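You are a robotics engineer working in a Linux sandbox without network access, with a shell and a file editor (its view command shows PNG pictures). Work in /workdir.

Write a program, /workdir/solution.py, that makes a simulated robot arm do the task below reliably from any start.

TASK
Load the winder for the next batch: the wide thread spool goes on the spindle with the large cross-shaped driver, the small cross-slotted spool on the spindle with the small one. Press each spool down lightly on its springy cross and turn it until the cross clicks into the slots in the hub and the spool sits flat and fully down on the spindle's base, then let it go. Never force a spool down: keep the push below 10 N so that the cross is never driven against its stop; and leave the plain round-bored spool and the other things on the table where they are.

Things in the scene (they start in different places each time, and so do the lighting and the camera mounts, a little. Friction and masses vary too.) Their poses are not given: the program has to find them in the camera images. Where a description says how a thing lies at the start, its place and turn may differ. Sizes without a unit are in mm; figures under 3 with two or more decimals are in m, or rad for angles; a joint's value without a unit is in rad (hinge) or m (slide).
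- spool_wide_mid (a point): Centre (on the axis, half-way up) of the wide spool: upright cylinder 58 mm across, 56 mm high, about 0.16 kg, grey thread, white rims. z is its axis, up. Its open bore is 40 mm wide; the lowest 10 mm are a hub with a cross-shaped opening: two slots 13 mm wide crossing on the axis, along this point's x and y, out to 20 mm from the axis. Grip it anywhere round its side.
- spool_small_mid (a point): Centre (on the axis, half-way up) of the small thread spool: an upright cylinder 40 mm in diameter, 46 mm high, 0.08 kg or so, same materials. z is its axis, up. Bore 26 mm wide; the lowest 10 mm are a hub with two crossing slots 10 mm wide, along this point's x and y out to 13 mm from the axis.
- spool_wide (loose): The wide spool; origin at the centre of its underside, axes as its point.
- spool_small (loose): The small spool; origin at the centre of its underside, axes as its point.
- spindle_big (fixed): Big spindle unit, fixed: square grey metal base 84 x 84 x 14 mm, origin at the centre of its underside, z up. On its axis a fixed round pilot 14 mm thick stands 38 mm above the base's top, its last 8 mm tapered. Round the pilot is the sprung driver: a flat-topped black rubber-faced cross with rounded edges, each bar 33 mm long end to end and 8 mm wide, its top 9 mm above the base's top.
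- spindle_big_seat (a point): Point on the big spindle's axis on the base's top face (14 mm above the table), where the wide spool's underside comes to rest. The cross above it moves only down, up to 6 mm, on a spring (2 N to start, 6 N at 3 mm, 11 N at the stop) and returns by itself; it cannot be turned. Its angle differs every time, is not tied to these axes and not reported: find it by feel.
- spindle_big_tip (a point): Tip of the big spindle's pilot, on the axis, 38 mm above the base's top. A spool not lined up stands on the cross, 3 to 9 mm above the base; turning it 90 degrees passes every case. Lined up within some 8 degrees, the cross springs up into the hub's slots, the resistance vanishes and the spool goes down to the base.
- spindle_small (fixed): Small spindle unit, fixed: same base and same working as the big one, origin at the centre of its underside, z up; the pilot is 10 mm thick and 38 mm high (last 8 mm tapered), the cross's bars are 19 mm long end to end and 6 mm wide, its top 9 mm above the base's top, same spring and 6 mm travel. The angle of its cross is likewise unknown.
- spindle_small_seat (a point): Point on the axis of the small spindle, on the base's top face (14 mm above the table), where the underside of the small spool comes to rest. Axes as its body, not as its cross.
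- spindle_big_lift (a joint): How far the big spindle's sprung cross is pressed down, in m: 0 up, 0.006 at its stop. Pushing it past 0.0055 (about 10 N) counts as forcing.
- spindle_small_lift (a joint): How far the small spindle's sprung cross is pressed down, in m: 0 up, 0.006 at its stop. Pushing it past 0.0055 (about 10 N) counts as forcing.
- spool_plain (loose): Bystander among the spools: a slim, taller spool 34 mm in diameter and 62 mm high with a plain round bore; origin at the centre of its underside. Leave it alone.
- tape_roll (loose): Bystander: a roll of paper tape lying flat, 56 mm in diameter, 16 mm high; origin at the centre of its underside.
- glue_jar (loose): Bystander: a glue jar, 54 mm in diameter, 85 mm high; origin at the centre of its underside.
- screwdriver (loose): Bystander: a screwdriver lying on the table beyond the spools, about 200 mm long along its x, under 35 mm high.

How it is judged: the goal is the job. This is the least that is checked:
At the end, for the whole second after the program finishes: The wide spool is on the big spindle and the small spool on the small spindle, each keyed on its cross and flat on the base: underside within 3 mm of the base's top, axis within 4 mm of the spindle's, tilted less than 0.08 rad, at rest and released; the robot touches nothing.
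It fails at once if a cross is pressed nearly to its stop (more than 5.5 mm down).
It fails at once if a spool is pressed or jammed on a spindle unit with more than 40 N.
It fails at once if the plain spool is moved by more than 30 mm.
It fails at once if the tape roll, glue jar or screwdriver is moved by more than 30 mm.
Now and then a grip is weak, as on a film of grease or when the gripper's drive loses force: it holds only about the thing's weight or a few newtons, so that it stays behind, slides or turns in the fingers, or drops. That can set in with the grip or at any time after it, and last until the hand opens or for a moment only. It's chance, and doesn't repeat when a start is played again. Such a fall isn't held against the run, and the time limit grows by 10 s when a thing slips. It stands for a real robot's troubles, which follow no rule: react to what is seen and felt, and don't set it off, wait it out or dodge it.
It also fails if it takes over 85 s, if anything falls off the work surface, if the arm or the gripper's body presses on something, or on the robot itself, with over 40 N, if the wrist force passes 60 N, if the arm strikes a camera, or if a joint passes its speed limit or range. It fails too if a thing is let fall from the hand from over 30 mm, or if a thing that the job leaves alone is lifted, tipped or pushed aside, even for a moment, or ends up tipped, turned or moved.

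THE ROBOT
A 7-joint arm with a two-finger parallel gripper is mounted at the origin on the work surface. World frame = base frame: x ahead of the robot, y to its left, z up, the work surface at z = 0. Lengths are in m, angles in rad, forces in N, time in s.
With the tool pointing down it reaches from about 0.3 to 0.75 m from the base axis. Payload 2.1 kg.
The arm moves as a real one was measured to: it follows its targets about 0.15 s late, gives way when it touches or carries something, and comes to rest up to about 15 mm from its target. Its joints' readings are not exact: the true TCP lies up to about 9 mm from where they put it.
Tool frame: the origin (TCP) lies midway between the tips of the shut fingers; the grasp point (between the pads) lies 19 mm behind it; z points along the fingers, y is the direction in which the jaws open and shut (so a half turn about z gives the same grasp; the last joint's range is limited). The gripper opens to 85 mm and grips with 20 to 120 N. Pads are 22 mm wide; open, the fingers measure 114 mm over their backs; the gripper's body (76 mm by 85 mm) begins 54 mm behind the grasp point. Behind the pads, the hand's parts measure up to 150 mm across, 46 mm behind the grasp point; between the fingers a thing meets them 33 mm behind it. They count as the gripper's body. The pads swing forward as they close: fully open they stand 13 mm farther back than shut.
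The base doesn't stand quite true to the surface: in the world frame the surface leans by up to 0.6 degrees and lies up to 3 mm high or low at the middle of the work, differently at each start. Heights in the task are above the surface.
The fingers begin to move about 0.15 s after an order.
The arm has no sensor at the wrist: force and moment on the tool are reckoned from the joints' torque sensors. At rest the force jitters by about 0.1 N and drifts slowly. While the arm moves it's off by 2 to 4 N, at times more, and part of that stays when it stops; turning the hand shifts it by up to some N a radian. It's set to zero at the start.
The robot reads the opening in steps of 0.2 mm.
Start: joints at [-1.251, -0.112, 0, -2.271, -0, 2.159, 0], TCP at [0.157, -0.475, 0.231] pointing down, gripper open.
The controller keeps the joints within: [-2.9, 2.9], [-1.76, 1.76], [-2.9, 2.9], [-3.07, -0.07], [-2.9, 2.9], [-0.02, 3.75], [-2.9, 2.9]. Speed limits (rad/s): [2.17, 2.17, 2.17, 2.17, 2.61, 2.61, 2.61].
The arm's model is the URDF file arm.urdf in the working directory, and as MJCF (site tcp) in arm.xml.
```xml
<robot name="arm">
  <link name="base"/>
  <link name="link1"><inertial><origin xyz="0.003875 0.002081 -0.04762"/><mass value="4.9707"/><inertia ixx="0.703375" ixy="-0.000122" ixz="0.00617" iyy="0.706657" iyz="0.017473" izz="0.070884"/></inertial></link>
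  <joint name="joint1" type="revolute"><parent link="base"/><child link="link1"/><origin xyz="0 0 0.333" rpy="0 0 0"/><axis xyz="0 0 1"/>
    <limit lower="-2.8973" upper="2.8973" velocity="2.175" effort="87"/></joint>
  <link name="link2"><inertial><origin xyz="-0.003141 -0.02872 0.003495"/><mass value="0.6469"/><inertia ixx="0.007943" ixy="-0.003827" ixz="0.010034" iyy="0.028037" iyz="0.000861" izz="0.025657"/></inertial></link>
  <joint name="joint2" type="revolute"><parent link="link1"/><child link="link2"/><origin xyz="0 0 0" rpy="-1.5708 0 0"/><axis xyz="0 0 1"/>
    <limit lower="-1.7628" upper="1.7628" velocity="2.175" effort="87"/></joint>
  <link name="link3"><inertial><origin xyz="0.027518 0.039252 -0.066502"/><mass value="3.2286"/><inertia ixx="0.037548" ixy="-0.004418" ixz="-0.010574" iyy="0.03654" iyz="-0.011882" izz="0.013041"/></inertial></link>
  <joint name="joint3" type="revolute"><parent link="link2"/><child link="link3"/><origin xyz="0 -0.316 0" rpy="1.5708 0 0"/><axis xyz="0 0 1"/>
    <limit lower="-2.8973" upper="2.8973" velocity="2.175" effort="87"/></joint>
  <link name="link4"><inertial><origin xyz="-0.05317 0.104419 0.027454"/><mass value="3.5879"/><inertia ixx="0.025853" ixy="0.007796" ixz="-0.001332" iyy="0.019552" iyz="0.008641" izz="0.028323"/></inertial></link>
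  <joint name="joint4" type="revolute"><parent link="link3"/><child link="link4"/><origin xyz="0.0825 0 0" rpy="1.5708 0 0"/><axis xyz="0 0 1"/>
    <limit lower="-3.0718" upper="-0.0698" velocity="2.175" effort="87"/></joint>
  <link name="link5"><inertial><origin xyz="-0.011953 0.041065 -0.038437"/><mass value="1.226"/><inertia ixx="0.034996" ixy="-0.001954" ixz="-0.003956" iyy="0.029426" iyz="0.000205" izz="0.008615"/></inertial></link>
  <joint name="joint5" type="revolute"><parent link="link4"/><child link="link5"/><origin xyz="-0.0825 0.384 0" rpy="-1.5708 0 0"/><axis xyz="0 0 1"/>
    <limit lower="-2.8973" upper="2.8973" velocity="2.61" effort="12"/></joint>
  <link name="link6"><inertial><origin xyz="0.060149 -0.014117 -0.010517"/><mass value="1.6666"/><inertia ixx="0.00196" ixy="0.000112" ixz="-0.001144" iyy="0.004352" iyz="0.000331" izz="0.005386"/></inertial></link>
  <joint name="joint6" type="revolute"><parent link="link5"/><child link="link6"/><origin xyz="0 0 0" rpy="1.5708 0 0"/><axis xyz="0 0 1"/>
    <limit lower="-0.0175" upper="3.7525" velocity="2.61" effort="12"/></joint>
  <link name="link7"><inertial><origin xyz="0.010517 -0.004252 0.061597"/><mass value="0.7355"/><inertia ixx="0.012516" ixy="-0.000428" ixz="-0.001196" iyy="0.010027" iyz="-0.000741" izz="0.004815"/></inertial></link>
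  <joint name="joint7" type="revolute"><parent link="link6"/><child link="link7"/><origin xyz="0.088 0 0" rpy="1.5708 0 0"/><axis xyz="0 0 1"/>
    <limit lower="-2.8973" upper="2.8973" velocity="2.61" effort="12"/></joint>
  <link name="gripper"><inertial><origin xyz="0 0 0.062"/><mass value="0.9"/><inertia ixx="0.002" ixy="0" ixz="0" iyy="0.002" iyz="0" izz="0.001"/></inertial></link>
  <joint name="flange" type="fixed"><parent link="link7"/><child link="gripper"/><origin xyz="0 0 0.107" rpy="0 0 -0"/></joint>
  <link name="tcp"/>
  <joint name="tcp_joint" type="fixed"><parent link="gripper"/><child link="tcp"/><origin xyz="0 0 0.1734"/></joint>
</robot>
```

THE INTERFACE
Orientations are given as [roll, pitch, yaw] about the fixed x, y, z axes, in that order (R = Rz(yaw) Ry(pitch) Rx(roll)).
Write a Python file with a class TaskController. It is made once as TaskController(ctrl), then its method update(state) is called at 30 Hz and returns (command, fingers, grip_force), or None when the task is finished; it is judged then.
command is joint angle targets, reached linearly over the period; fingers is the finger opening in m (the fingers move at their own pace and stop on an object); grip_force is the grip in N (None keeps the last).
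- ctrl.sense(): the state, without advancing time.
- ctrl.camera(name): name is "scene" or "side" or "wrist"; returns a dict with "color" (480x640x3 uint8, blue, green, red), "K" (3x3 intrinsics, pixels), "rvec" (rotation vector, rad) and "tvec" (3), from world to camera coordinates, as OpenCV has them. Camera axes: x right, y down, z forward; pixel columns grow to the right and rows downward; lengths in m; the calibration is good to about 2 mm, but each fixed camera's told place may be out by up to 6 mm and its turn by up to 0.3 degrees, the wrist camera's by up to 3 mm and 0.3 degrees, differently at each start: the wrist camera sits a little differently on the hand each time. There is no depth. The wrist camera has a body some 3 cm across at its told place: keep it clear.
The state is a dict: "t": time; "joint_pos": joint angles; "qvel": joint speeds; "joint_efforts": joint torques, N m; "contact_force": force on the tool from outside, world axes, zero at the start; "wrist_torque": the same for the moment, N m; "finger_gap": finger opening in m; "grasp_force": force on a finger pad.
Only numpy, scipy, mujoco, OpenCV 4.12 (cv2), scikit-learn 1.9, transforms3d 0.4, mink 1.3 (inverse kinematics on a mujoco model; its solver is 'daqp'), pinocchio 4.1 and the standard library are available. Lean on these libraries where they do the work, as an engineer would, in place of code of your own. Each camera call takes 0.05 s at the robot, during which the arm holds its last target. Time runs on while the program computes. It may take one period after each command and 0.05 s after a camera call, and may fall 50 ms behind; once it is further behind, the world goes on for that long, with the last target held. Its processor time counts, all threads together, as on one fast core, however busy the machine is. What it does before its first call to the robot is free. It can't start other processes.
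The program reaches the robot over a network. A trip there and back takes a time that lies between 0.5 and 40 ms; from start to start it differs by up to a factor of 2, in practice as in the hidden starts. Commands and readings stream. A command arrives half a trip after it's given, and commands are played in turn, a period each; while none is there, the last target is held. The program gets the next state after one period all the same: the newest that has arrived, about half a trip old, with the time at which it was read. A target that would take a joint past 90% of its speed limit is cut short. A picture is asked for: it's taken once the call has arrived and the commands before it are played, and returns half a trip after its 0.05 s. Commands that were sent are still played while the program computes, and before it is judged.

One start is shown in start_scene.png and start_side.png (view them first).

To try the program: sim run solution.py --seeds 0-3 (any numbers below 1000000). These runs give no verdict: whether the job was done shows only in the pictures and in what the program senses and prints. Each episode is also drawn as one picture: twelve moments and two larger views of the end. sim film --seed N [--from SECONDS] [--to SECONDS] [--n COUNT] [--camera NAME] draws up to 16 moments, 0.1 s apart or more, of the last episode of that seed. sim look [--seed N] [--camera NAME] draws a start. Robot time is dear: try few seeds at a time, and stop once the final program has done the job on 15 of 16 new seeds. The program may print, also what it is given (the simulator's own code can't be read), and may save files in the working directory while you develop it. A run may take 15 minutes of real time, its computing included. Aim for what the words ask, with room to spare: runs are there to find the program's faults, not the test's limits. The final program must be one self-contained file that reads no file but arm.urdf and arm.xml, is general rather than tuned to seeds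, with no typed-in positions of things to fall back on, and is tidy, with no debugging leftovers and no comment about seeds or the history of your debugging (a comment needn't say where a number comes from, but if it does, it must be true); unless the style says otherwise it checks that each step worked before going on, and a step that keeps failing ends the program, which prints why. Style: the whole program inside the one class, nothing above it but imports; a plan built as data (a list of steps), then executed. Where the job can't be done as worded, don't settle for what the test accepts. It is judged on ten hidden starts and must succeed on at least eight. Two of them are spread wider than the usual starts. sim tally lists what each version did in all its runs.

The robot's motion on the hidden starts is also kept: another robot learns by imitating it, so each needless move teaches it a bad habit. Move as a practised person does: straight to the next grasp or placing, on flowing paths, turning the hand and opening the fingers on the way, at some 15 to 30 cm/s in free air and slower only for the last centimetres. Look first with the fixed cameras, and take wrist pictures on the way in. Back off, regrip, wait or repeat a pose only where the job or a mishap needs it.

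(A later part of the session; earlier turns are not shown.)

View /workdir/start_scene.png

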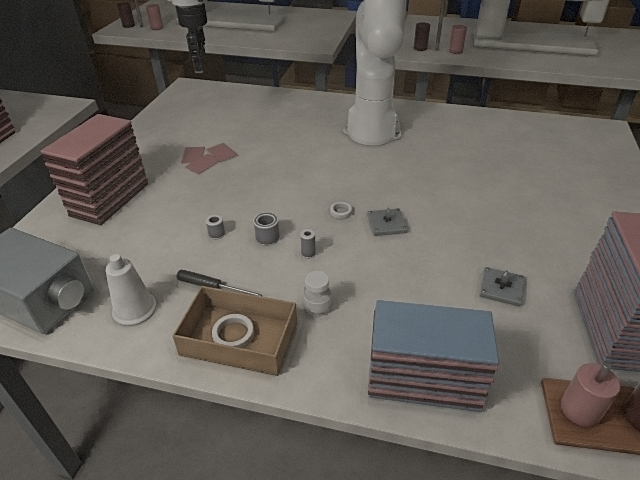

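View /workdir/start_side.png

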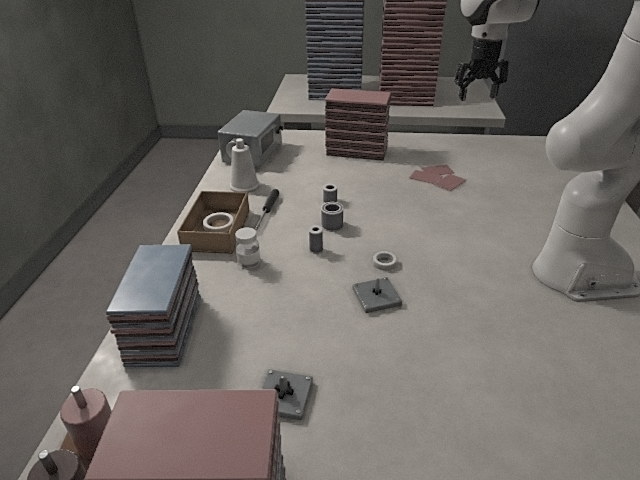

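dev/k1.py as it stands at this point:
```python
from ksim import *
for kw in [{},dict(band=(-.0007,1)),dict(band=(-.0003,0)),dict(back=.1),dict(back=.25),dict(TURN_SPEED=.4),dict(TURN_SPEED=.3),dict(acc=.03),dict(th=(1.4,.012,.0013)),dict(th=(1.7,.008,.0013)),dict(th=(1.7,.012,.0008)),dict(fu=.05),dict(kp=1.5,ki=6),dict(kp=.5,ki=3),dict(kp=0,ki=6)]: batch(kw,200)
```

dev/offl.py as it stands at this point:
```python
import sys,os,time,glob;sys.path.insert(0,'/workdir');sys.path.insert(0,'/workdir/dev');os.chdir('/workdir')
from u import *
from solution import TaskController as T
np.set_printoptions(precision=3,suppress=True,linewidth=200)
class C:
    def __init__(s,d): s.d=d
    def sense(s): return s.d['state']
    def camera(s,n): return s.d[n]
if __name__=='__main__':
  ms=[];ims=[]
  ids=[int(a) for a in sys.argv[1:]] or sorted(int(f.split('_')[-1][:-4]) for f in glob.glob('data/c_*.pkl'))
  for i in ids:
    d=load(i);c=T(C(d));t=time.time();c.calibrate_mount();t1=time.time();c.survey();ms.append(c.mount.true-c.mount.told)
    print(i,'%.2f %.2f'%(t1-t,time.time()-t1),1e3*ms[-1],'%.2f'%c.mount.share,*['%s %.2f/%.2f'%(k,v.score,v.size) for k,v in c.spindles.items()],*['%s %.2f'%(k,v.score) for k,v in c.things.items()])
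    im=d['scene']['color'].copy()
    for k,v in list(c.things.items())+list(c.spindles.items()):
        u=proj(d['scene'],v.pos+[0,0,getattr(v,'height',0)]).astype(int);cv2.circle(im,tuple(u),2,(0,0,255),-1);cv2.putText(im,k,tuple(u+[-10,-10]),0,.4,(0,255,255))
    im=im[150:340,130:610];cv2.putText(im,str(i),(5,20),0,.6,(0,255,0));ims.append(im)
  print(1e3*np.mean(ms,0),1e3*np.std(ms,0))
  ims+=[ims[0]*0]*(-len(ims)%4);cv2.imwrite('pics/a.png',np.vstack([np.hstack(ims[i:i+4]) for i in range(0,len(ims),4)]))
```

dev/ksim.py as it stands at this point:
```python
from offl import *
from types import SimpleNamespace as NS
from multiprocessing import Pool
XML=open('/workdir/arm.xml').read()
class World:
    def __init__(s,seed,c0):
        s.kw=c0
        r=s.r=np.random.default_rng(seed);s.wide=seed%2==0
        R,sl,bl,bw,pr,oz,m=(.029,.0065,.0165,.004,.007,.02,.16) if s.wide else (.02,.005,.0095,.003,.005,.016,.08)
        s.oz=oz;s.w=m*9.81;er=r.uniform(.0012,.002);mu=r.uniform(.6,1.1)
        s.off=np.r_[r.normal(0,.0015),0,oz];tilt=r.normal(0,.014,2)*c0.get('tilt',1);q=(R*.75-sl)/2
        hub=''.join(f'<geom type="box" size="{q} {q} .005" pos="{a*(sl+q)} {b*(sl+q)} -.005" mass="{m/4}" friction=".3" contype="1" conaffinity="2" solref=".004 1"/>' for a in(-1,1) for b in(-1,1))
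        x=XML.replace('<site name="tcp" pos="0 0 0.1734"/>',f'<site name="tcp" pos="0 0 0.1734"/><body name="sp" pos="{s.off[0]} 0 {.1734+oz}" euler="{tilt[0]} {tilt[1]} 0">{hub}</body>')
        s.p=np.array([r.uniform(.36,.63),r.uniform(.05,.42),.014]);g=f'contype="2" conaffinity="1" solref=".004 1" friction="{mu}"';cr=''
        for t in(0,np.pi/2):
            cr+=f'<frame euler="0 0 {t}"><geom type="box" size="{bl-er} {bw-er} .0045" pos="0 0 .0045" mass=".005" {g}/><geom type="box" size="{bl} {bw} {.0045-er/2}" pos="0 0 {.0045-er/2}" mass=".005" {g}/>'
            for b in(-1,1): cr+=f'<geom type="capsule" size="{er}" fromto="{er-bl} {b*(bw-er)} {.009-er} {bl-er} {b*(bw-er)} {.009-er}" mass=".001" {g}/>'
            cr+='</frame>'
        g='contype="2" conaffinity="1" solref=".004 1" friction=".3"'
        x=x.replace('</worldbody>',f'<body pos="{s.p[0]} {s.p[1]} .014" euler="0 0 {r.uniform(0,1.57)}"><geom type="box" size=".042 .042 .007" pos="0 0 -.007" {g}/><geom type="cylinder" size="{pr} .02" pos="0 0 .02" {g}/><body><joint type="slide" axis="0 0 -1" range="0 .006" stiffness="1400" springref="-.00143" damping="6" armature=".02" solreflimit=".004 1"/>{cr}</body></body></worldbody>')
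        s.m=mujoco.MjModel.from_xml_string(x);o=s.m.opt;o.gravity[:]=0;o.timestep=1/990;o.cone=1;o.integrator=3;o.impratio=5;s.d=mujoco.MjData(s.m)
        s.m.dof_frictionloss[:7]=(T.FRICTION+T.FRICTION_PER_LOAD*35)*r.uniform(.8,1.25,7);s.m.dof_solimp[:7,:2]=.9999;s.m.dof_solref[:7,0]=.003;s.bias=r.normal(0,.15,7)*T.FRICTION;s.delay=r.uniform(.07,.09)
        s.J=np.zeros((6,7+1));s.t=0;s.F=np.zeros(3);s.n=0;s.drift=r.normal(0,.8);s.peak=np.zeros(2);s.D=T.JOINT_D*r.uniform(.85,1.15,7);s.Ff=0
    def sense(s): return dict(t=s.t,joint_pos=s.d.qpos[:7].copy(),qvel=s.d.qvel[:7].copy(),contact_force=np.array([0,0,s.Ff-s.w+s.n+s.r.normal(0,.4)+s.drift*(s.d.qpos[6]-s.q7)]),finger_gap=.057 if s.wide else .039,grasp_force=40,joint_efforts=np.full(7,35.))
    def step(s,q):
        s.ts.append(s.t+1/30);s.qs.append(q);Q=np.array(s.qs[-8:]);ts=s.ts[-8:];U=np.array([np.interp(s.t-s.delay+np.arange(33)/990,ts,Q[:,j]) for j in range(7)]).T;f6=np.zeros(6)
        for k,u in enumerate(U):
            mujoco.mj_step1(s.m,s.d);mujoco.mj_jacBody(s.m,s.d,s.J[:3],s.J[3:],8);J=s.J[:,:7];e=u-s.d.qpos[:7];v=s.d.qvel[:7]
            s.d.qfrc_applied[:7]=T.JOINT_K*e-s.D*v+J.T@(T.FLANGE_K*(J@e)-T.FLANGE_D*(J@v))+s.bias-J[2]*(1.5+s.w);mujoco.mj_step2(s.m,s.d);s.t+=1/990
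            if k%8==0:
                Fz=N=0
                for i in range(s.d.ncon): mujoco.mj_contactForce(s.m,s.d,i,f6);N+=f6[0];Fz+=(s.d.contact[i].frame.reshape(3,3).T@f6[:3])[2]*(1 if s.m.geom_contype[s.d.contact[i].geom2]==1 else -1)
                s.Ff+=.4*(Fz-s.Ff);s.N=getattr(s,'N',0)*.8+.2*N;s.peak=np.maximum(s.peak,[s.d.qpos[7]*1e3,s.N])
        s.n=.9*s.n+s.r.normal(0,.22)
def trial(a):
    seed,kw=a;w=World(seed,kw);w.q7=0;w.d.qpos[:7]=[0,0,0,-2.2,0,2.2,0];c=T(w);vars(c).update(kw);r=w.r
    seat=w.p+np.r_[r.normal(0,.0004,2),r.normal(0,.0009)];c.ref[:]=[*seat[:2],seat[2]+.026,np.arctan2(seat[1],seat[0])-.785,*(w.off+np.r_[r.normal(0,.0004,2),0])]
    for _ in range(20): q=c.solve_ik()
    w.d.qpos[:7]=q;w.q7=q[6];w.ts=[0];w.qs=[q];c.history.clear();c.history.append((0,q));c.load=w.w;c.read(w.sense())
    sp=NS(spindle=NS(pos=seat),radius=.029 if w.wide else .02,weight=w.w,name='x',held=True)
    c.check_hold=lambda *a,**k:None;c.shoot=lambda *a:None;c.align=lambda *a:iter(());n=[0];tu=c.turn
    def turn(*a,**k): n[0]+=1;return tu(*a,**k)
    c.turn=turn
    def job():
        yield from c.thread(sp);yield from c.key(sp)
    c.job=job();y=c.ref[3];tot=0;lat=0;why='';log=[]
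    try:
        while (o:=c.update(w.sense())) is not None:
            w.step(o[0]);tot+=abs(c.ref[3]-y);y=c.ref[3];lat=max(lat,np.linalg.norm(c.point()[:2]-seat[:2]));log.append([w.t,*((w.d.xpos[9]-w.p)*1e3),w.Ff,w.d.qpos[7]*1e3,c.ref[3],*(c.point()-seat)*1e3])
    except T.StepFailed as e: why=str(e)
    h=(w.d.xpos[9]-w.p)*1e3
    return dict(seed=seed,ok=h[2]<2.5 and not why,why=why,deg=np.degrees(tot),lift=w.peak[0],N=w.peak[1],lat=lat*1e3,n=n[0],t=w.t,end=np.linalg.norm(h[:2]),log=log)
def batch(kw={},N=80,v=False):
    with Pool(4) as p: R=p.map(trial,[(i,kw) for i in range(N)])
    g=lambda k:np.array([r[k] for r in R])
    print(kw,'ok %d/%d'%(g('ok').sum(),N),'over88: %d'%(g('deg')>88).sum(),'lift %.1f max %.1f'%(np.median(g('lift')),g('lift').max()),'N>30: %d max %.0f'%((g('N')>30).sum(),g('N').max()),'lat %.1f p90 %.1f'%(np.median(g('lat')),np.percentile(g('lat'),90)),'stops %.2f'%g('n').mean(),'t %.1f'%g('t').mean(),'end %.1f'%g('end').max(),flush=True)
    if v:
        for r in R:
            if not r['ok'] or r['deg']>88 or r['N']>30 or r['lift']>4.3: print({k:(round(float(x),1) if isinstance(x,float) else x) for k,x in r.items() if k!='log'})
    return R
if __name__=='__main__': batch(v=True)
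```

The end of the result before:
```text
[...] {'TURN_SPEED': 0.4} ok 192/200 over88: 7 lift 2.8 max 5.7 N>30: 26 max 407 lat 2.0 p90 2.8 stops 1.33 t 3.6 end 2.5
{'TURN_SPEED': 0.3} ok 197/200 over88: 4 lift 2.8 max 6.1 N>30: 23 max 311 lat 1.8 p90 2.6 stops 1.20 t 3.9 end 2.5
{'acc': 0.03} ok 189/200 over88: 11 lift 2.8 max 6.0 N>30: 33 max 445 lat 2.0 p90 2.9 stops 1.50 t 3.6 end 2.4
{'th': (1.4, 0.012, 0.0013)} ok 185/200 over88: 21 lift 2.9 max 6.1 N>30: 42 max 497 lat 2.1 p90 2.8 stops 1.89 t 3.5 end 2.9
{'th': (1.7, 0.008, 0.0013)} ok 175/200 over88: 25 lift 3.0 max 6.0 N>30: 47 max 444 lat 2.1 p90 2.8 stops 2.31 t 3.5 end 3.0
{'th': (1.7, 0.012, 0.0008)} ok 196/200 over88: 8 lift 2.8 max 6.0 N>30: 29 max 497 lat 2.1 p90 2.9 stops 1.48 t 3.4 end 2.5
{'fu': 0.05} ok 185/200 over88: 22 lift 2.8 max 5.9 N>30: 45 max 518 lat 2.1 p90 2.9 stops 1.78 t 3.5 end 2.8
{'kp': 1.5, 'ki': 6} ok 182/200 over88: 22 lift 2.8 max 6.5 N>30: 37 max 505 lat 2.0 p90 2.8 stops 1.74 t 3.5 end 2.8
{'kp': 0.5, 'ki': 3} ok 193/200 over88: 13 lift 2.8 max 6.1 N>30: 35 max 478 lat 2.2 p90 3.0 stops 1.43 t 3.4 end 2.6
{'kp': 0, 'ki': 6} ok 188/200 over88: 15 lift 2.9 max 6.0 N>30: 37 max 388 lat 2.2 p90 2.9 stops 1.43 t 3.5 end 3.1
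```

```bash
cd /workdir/dev; sed -i 's/w.d.qpos\[7\]\*1e3,c.ref\[3\],\*(c.point()-seat)\*1e3\])/w.d.qpos[7]*1e3,c.ref[3],*(c.point()-seat)*1e3,w.N,c.twist_lag,w.sense()["contact_force"][2]])/' ksim.py; cat > k2.py <<'EOF'
from ksim import *
R=batch(eval(sys.argv[1]),200,True)
B=[r for r in R if r['N']>60 or r['lift']>4.8][:4];ims=[]
for r in B:
    L=np.array(r['log']);plot(L[:,0],[('xyz %d'%r['seed'],np.clip(L[:,1:4],-4,10)),('F,lift,felt',np.clip(L[:,[4,5,12]],-3,12)),('yaw',L[:,6]),('N',L[:,10]),('lag',L[:,11])],'pics/a.png',W=900,H=130);ims.append(cv2.imread('pics/a.png'))
cv2.imwrite('pics/a.png',np.vstack([np.hstack(ims[:2]),np.hstack(ims[2:])]))
EOF
OMP_NUM_THREADS=1 python k2.py "dict(TURN_SPEED=.35,th=(1.7,.012,.0008),kp=.7)"
```

View /workdir/pics/a.png

```text
{'TURN_SPEED': 0.35, 'th': (1.7, 0.012, 0.0008), 'kp': 0.7} ok 195/200 over88: 1 lift 2.9 max 5.3 N>30: 21 max 195 lat 1.9 p90 2.7 stops 1.33 t 3.7 end 2.5
{'seed': 3, 'ok': True, 'why': '', 'deg': 35.4, 'lift': 2.7, 'N': 32.2, 'lat': 1.9, 'n': 1, 't': 3.8, 'end': 1.9}
{'seed': 24, 'ok': True, 'why': '', 'deg': 17.4, 'lift': 2.7, 'N': 31.7, 'lat': 3.0, 'n': 1, 't': 2.8, 'end': 1.5}
{'seed': 26, 'ok': True, 'why': '', 'deg': 25.1, 'lift': 4.6, 'N': 9.5, 'lat': 1.8, 'n': 3, 't': 3.4, 'end': 0.8}
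{'seed': 33, 'ok': True, 'why': '', 'deg': 59.5, 'lift': 3.8, 'N': 41.2, 'lat': 1.7, 'n': 1, 't': 4.9, 'end': 1.2}
{'seed': 40, 'ok': True, 'why': '', 'deg': 93.9, 'lift': 4.7, 'N': 32.1, 'lat': 2.7, 'n': 4, 't': 6.8, 'end': 2.2}
{'seed': 45, 'ok': True, 'why': '', 'deg': 62.8, 'lift': 4.3, 'N': 24.2, 'lat': 2.5, 'n': 1, 't': 5.3, 'end': 1.7}
{'seed': 46, 'ok': True, 'why': '', 'deg': 78.3, 'lift': 4.7, 'N': 54.8, 'lat': 2.9, 'n': 4, 't': 6.6, 'end': 1.5}
{'seed': 51, 'ok': True, 'why': '', 'deg': 70.9, 'lift': 5.0, 'N': 25.6, 'lat': 2.8, 'n': 2, 't': 5.4, 'end': 2.2}
{'seed': 53, 'ok': True, 'why': '', 'deg': 65.6, 'lift': 3.3, 'N': 32.8, 'lat': 1.8, 'n': 3, 't': 5.7, 'end': 1.0}
{'seed': 54, 'ok': True, 'why': '', 'deg': 19.4, 'lift': 4.4, 'N': 13.6, 'lat': 2.0, 'n': 1, 't': 3.0, 'end': 1.0}
{'seed': 58, 'ok': True, 'why': '', 'deg': 32.1, 'lift': 3.4, 'N': 42.6, 'lat': 2.6, 'n': 1, 't': 3.5, 'end': 2.0}
{'seed': 59, 'ok': True, 'why': '', 'deg': 34.9, 'lift': 4.4, 'N': 18.4, 'lat': 2.1, 'n': 3, 't': 4.1, 'end': 1.8}
{'seed': 64, 'ok': True, 'why': '', 'deg': 50.8, 'lift': 3.0, 'N': 34.0, 'lat': 3.1, 'n': 1, 't': 4.5, 'end': 1.5}
{'seed': 68, 'ok': True, 'why': '', 'deg': 37.3, 'lift': 2.2, 'N': 158.2, 'lat': 1.9, 'n': 2, 't': 3.5, 'end': 1.6}
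{'seed': 70, 'ok': np.False_, 'why': '', 'deg': 26.5, 'lift': 3.6, 'N': 7.7, 'lat': 2.2, 'n': 2, 't': 3.3, 'end': 1.5}
{'seed': 87, 'ok': True, 'why': '', 'deg': 59.5, 'lift': 4.6, 'N': 9.1, 'lat': 2.5, 'n': 2, 't': 5.4, 'end': 2.0}
{'seed': 98, 'ok': np.False_, 'why': '', 'deg': 24.1, 'lift': 2.6, 'N': 11.6, 'lat': 2.4, 'n': 1, 't': 3.2, 'end': 1.0}
{'seed': 99, 'ok': True, 'why': '', 'deg': 17.7, 'lift': 1.4, 'N': 132.9, 'lat': 1.3, 'n': 1, 't': 2.7, 'end': 0.4}
{'seed': 105, 'ok': True, 'why': '', 'deg': 48.8, 'lift': 3.0, 'N': 37.5, 'lat': 2.2, 'n': 1, 't': 4.4, 'end': 2.0}
{'seed': 106, 'ok': True, 'why': '', 'deg': 25.4, 'lift': 3.1, 'N': 30.1, 'lat': 2.5, 'n': 1, 't': 3.3, 'end': 1.8}
{'seed': 109, 'ok': True, 'why': '', 'deg': 18.3, 'lift': 2.9, 'N': 68.7, 'lat': 0.6, 'n': 1, 't': 2.6, 'end': 0.2}
{'seed': 127, 'ok': True, 'why': '', 'deg': 19.0, 'lift': 3.4, 'N': 175.6, 'lat': 0.8, 'n': 1, 't': 2.6, 'end': 0.8}
{'seed': 130, 'ok': True, 'why': '', 'deg': 19.7, 'lift': 4.3, 'N': 171.4, 'lat': 1.6, 'n': 2, 't': 2.7, 'end': 1.9}
{'seed': 134, 'ok': True, 'why': '', 'deg': 76.2, 'lift': 3.3, 'N': 51.3, 'lat': 3.4, 'n': 4, 't': 6.1, 'end': 2.2}
{'seed': 137, 'ok': True, 'why': '', 'deg': 37.4, 'lift': 4.0, 'N': 31.3, 'lat': 1.6, 'n': 1, 't': 3.9, 'end': 0.5}
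{'seed': 150, 'ok': True, 'why': '', 'deg': 20.7, 'lift': 5.3, 'N': 16.7, 'lat': 2.8, 'n': 2, 't': 3.1, 'end': 2.2}
{'seed': 153, 'ok': True, 'why': '', 'deg': 50.7, 'lift': 3.1, 'N': 194.6, 'lat': 2.2, 'n': 3, 't': 4.3, 'end': 2.1}
{'seed': 156, 'ok': True, 'why': '', 'deg': 71.5, 'lift': 2.8, 'N': 30.7, 'lat': 2.4, 'n': 2, 't': 5.8, 'end': 1.3}
{'seed': 158, 'ok': np.False_, 'why': '', 'deg': 24.2, 'lift': 2.0, 'N': 6.2, 'lat': 2.2, 'n': 2, 't': 3.1, 'end': 1.4}
{'seed': 161, 'ok': True, 'why': '', 'deg': 20.7, 'lift': 5.3, 'N': 15.8, 'lat': 1.6, 'n': 1, 't': 3.1, 'end': 0.1}
{'seed': 169, 'ok': True, 'why': '', 'deg': 66.8, 'lift': 4.6, 'N': 16.4, 'lat': 1.8, 'n': 2, 't': 5.8, 'end': 1.6}
{'seed': 171, 'ok': np.False_, 'why': '', 'deg': 54.3, 'lift': 2.8, 'N': 7.7, 'lat': 1.7, 'n': 2, 't': 4.7, 'end': 0.6}
{'seed': 175, 'ok': True, 'why': '', 'deg': 24.1, 'lift': 2.8, 'N': 31.8, 'lat': 2.2, 'n': 1, 't': 3.2, 'end': 1.5}
{'seed': 179, 'ok': True, 'why': '', 'deg': 10.7, 'lift': 2.3, 'N': 32.5, 'lat': 0.9, 'n': 1, 't': 2.4, 'end': 1.3}
{'seed': 186, 'ok': True, 'why': '', 'deg': 79.5, 'lift': 4.9, 'N': 18.8, 'lat': 2.4, 'n': 3, 't': 6.5, 'end': 1.9}
{'seed': 197, 'ok': np.False_, 'why': '', 'deg': 0.0, 'lift': 1.8, 'N': 4.7, 'lat': 0.5, 'n': 0, 't': 1.9, 'end': 0.4}
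```

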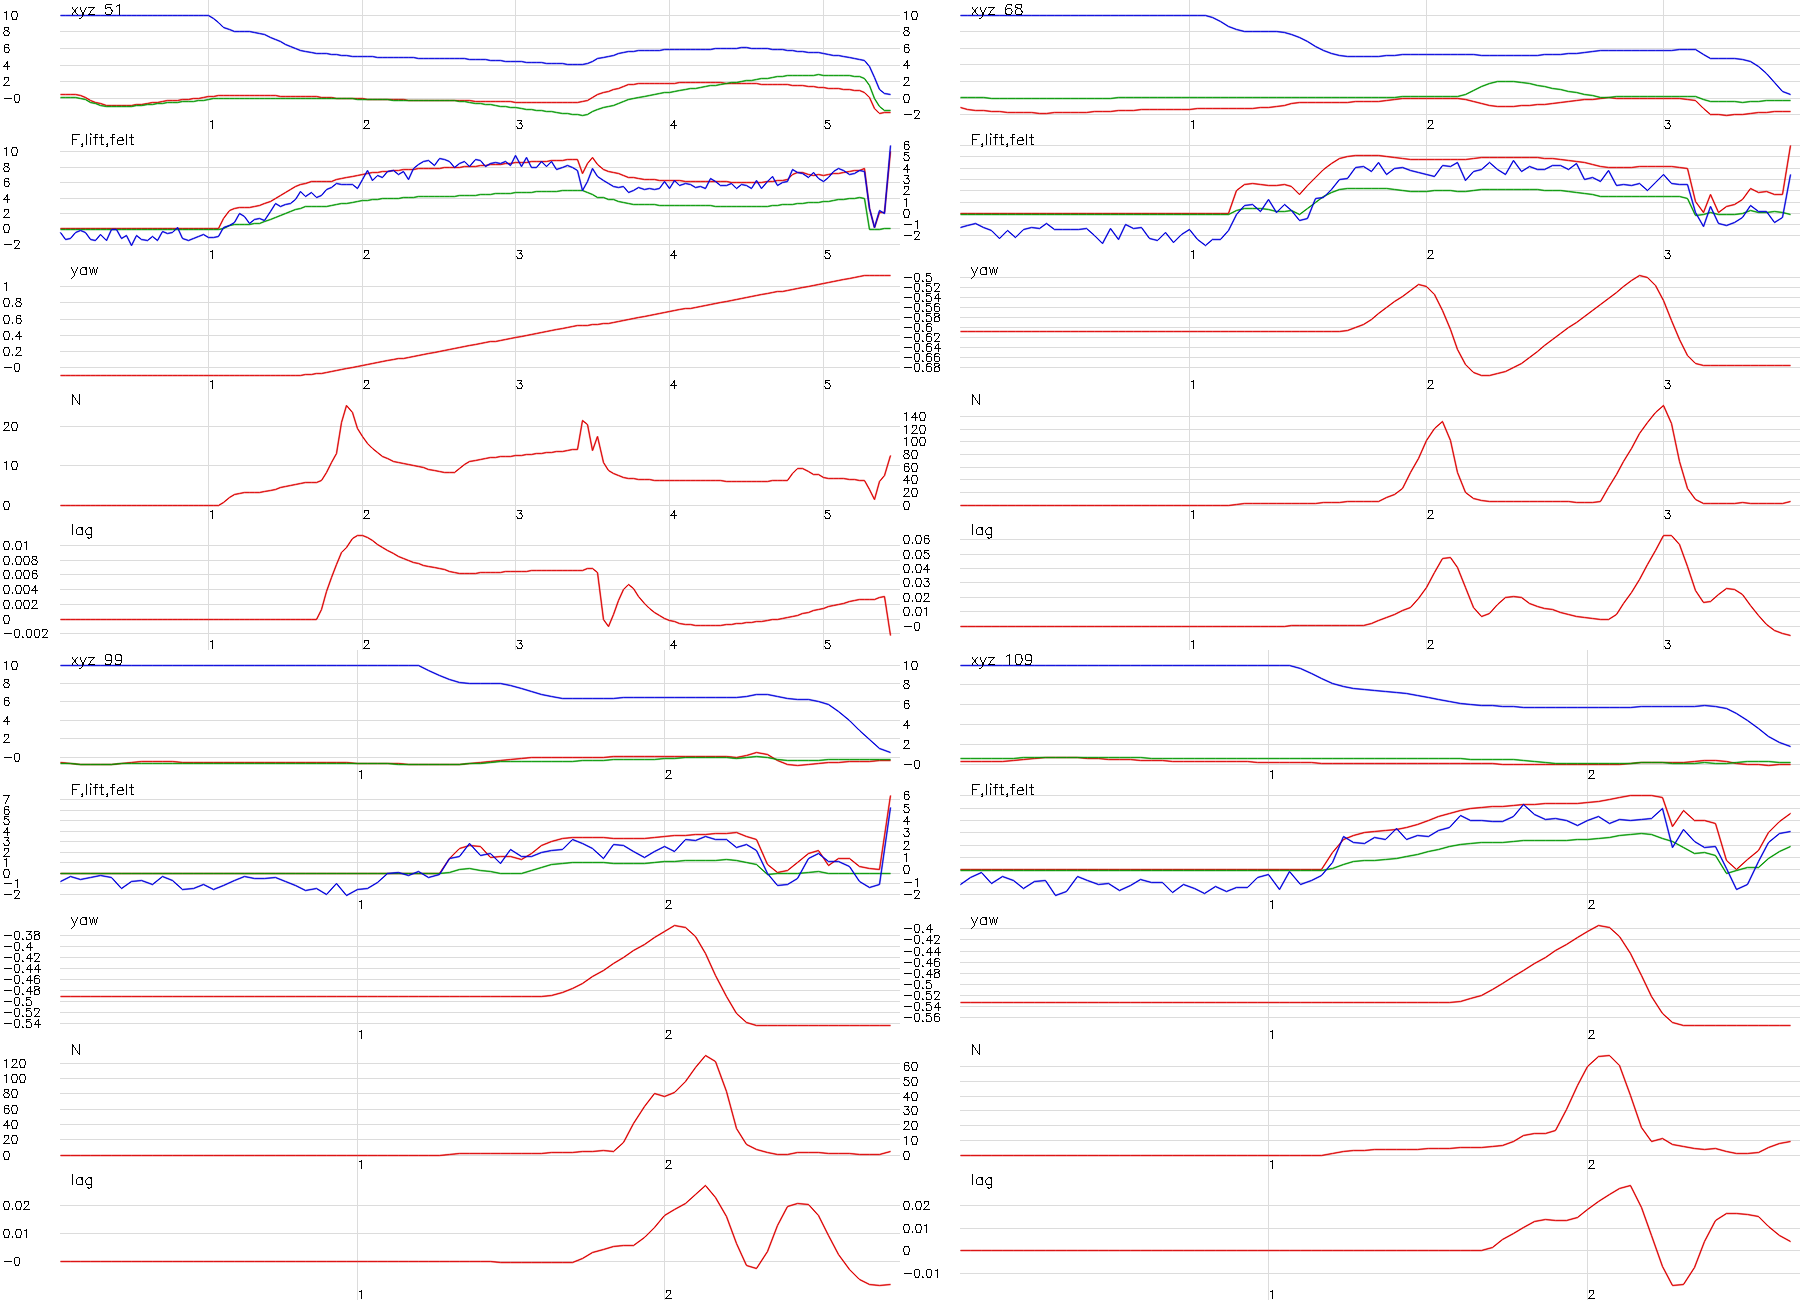

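```bash
cd /workdir/dev; cat > k3.py <<'EOF'
from offl import *
ims=[]
for s,t0 in [(22,12.1),(17,17.2),(12,9.8),(18,22.2),(16,9.3),(14,26.0)] if len(sys.argv)<2 else eval(sys.argv[1]):
    L=pickle.load(open(f'data/r_{s}.pkl','rb'))['L'];i=[k for k,l in enumerate(L) if l['step']=='key' and l['t']>t0-.2][0];j=i
    while L[j]['step']=='key': j+=1
    L=L[i-3:j+4];A={k:np.array([l[k] for l in L]) for k in('t','ref','point','contact_force','wrist_torque','joint_pos')};t=A['t']
    yaw=np.array([np.arctan2(*fk(q)[1][1::-1,0]) for q in A['joint_pos']]);lag=np.interp(t-.112,t,A['ref'][:,3])-yaw
    plot(t,[('xyz %d %s'%(s,L[3]['loc']['name']),np.clip(1e3*(A['point']-L[3]['loc']['seat']),-4,10)),('Fz',A['contact_force'][:,2]),('-Mz,25lag,rate',np.c_[-A['wrist_torque'][:,2],25*lag,np.gradient(A['ref'][:,3],t)])],'pics/a.png',W=900,H=150);ims.append(cv2.imread('pics/a.png'))
ims+=[ims[0]*0]*(len(ims)%2);cv2.imwrite('pics/a.png',np.vstack([np.hstack(ims[i:i+2]) for i in range(0,len(ims),2)]))
EOF
python k3.py
```

View /workdir/pics/a.png

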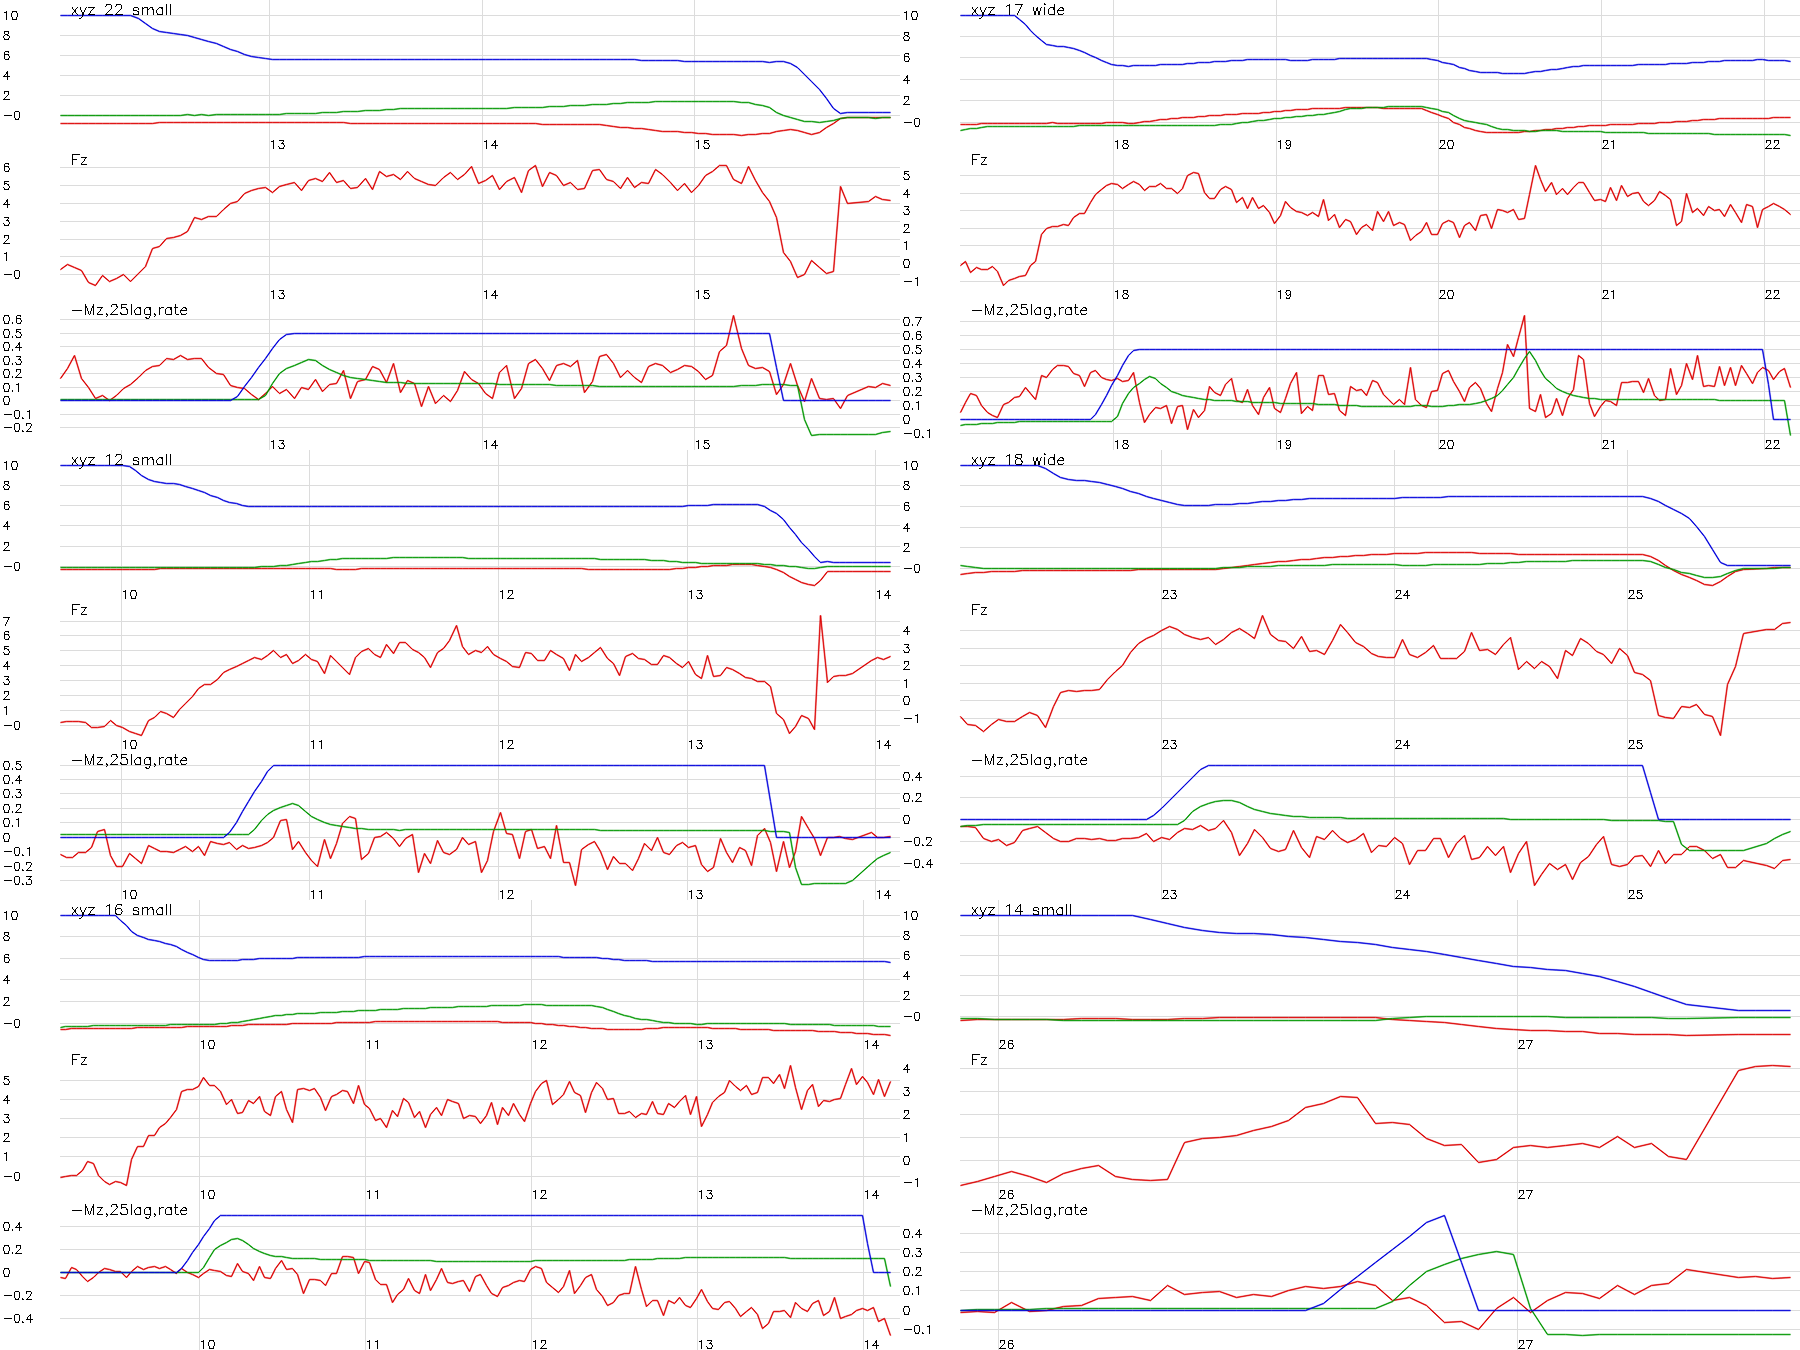

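```bash
cd /workdir/dev; sed -i 's/mu=r.uniform(.6,1.1)/mu=r.uniform(*c0.get("mu",(.4,.9)))/' ksim.py; sed -i "s/'N>30: %d max %.0f'%((g('N')>30).sum()/'lift>4.5: %d'%(g('lift')>4.5).sum(),'N>40: %d max %.0f'%((g('N')>40).sum()/" ksim.py; cat > k1.py <<'EOF'
from ksim import *
b=dict(TURN_SPEED=.4,th=(1.7,.006,.0008),kp=.7,acc=.025,back=.15)
for kw in [{},dict(th=(1.7,.009,.0008)),dict(th=(1.7,.004,.0008)),dict(th=(1.7,.006,.0005)),dict(th=(2.1,.006,.0008)),dict(kz=8),dict(kz=8,band=(-.0002,0)),dict(kz=12,band=(-.0005,0)),dict(TURN_SPEED=.3),dict(acc=.012),dict(kp=0),dict(kp=0,ki=0,ks=700),dict(kp=1.2),dict(ki=6),dict(ks=4000),dict(ks=700),dict(back=.1),dict(back=.2),dict(PRESS=([0.001, 0.003], [5.2, 2.8]))]:
    print(kw,end=' ');batch({**b,**kw},300)
EOF
OMP_NUM_THREADS=1 python k1.py | sed "s/ {'TURN.*} / /"
```

```text
{} ok 276/300 over88: 17 lift 2.8 max 6.3 lift>4.5: 15 N>40: 36 max 474 lat 1.9 p90 2.7 stops 1.72 t 3.8 end 3.0
{'th': (1.7, 0.009, 0.0008)} ok 285/300 over88: 6 lift 2.8 max 5.7 lift>4.5: 12 N>40: 20 max 305 lat 1.8 p90 2.6 stops 1.32 t 3.7 end 2.5
{'th': (1.7, 0.004, 0.0008)} ok 260/300 over88: 22 lift 2.9 max 6.3 lift>4.5: 27 N>40: 41 max 481 lat 1.9 p90 2.6 stops 2.40 t 3.8 end 2.6
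{'th': (1.7, 0.006, 0.0005)} ok 269/300 over88: 15 lift 2.8 max 6.3 lift>4.5: 21 N>40: 36 max 489 lat 1.9 p90 2.7 stops 2.02 t 3.8 end 3.1
{'th': (2.1, 0.006, 0.0008)} ok 281/300 over88: 17 lift 2.8 max 5.9 lift>4.5: 11 N>40: 29 max 389 lat 1.9 p90 2.7 stops 1.52 t 3.7 end 3.0
{'kz': 8} ok 271/300 over88: 16 lift 2.8 max 6.3 lift>4.5: 19 N>40: 41 max 474 lat 1.9 p90 2.7 stops 1.79 t 3.8 end 3.2
{'kz': 8, 'band': (-0.0002, 0)} ok 257/300 over88: 24 lift 2.8 max 6.2 lift>4.5: 23 N>40: 43 max 481 lat 1.8 p90 2.7 stops 2.17 t 4.0 end 3.0
{'kz': 12, 'band': (-0.0005, 0)} ok 271/300 over88: 24 lift 2.9 max 6.3 lift>4.5: 14 N>40: 31 max 475 lat 1.9 p90 2.8 stops 1.94 t 3.9 end 2.9
{'TURN_SPEED': 0.3} ok 275/300 over88: 16 lift 2.8 max 5.9 lift>4.5: 14 N>40: 34 max 355 lat 1.8 p90 2.6 stops 1.62 t 4.1 end 2.5
{'acc': 0.012} ok 271/300 over88: 13 lift 2.8 max 6.0 lift>4.5: 15 N>40: 36 max 422 lat 1.8 p90 2.7 stops 1.54 t 4.0 end 2.7
{'kp': 0} ok 278/300 over88: 17 lift 2.8 max 5.4 lift>4.5: 16 N>40: 41 max 448 lat 1.9 p90 2.8 stops 1.75 t 3.8 end 2.9
{'kp': 0, 'ki': 0, 'ks': 700} ok 280/300 over88: 26 lift 2.7 max 6.2 lift>4.5: 22 N>40: 33 max 356 lat 2.0 p90 3.1 stops 1.51 t 4.0 end 3.9
{'kp': 1.2} ok 272/300 over88: 17 lift 2.8 max 6.1 lift>4.5: 20 N>40: 41 max 443 lat 1.8 p90 2.6 stops 1.78 t 3.8 end 3.2
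{'ki': 6} ok 270/300 over88: 18 lift 2.8 max 5.6 lift>4.5: 20 N>40: 36 max 418 lat 1.8 p90 2.8 stops 1.71 t 3.8 end 2.4
{'ks': 4000} ok 268/300 over88: 24 lift 2.8 max 6.3 lift>4.5: 17 N>40: 40 max 463 lat 1.8 p90 2.7 stops 1.84 t 3.8 end 3.3
{'ks': 700} ok 268/300 over88: 18 lift 2.8 max 5.6 lift>4.5: 18 N>40: 32 max 363 lat 1.8 p90 2.8 stops 1.77 t 3.8 end 2.9
{'back': 0.1} ok 267/300 over88: 7 lift 2.8 max 5.4 lift>4.5: 13 N>40: 29 max 291 lat 1.9 p90 2.6 stops 1.89 t 3.8 end 2.8
{'back': 0.2} ok 275/300 over88: 23 lift 2.8 max 6.3 lift>4.5: 16 N>40: 42 max 564 lat 1.9 p90 2.8 stops 1.68 t 3.7 end 3.2
{'PRESS': ([0.001, 0.003], [5.2, 2.8])} ok 267/300 over88: 23 lift 2.6 max 6.0 lift>4.5: 9 N>40: 38 max 422 lat 1.9 p90 2.7 stops 1.79 t 3.8 end 2.7
```

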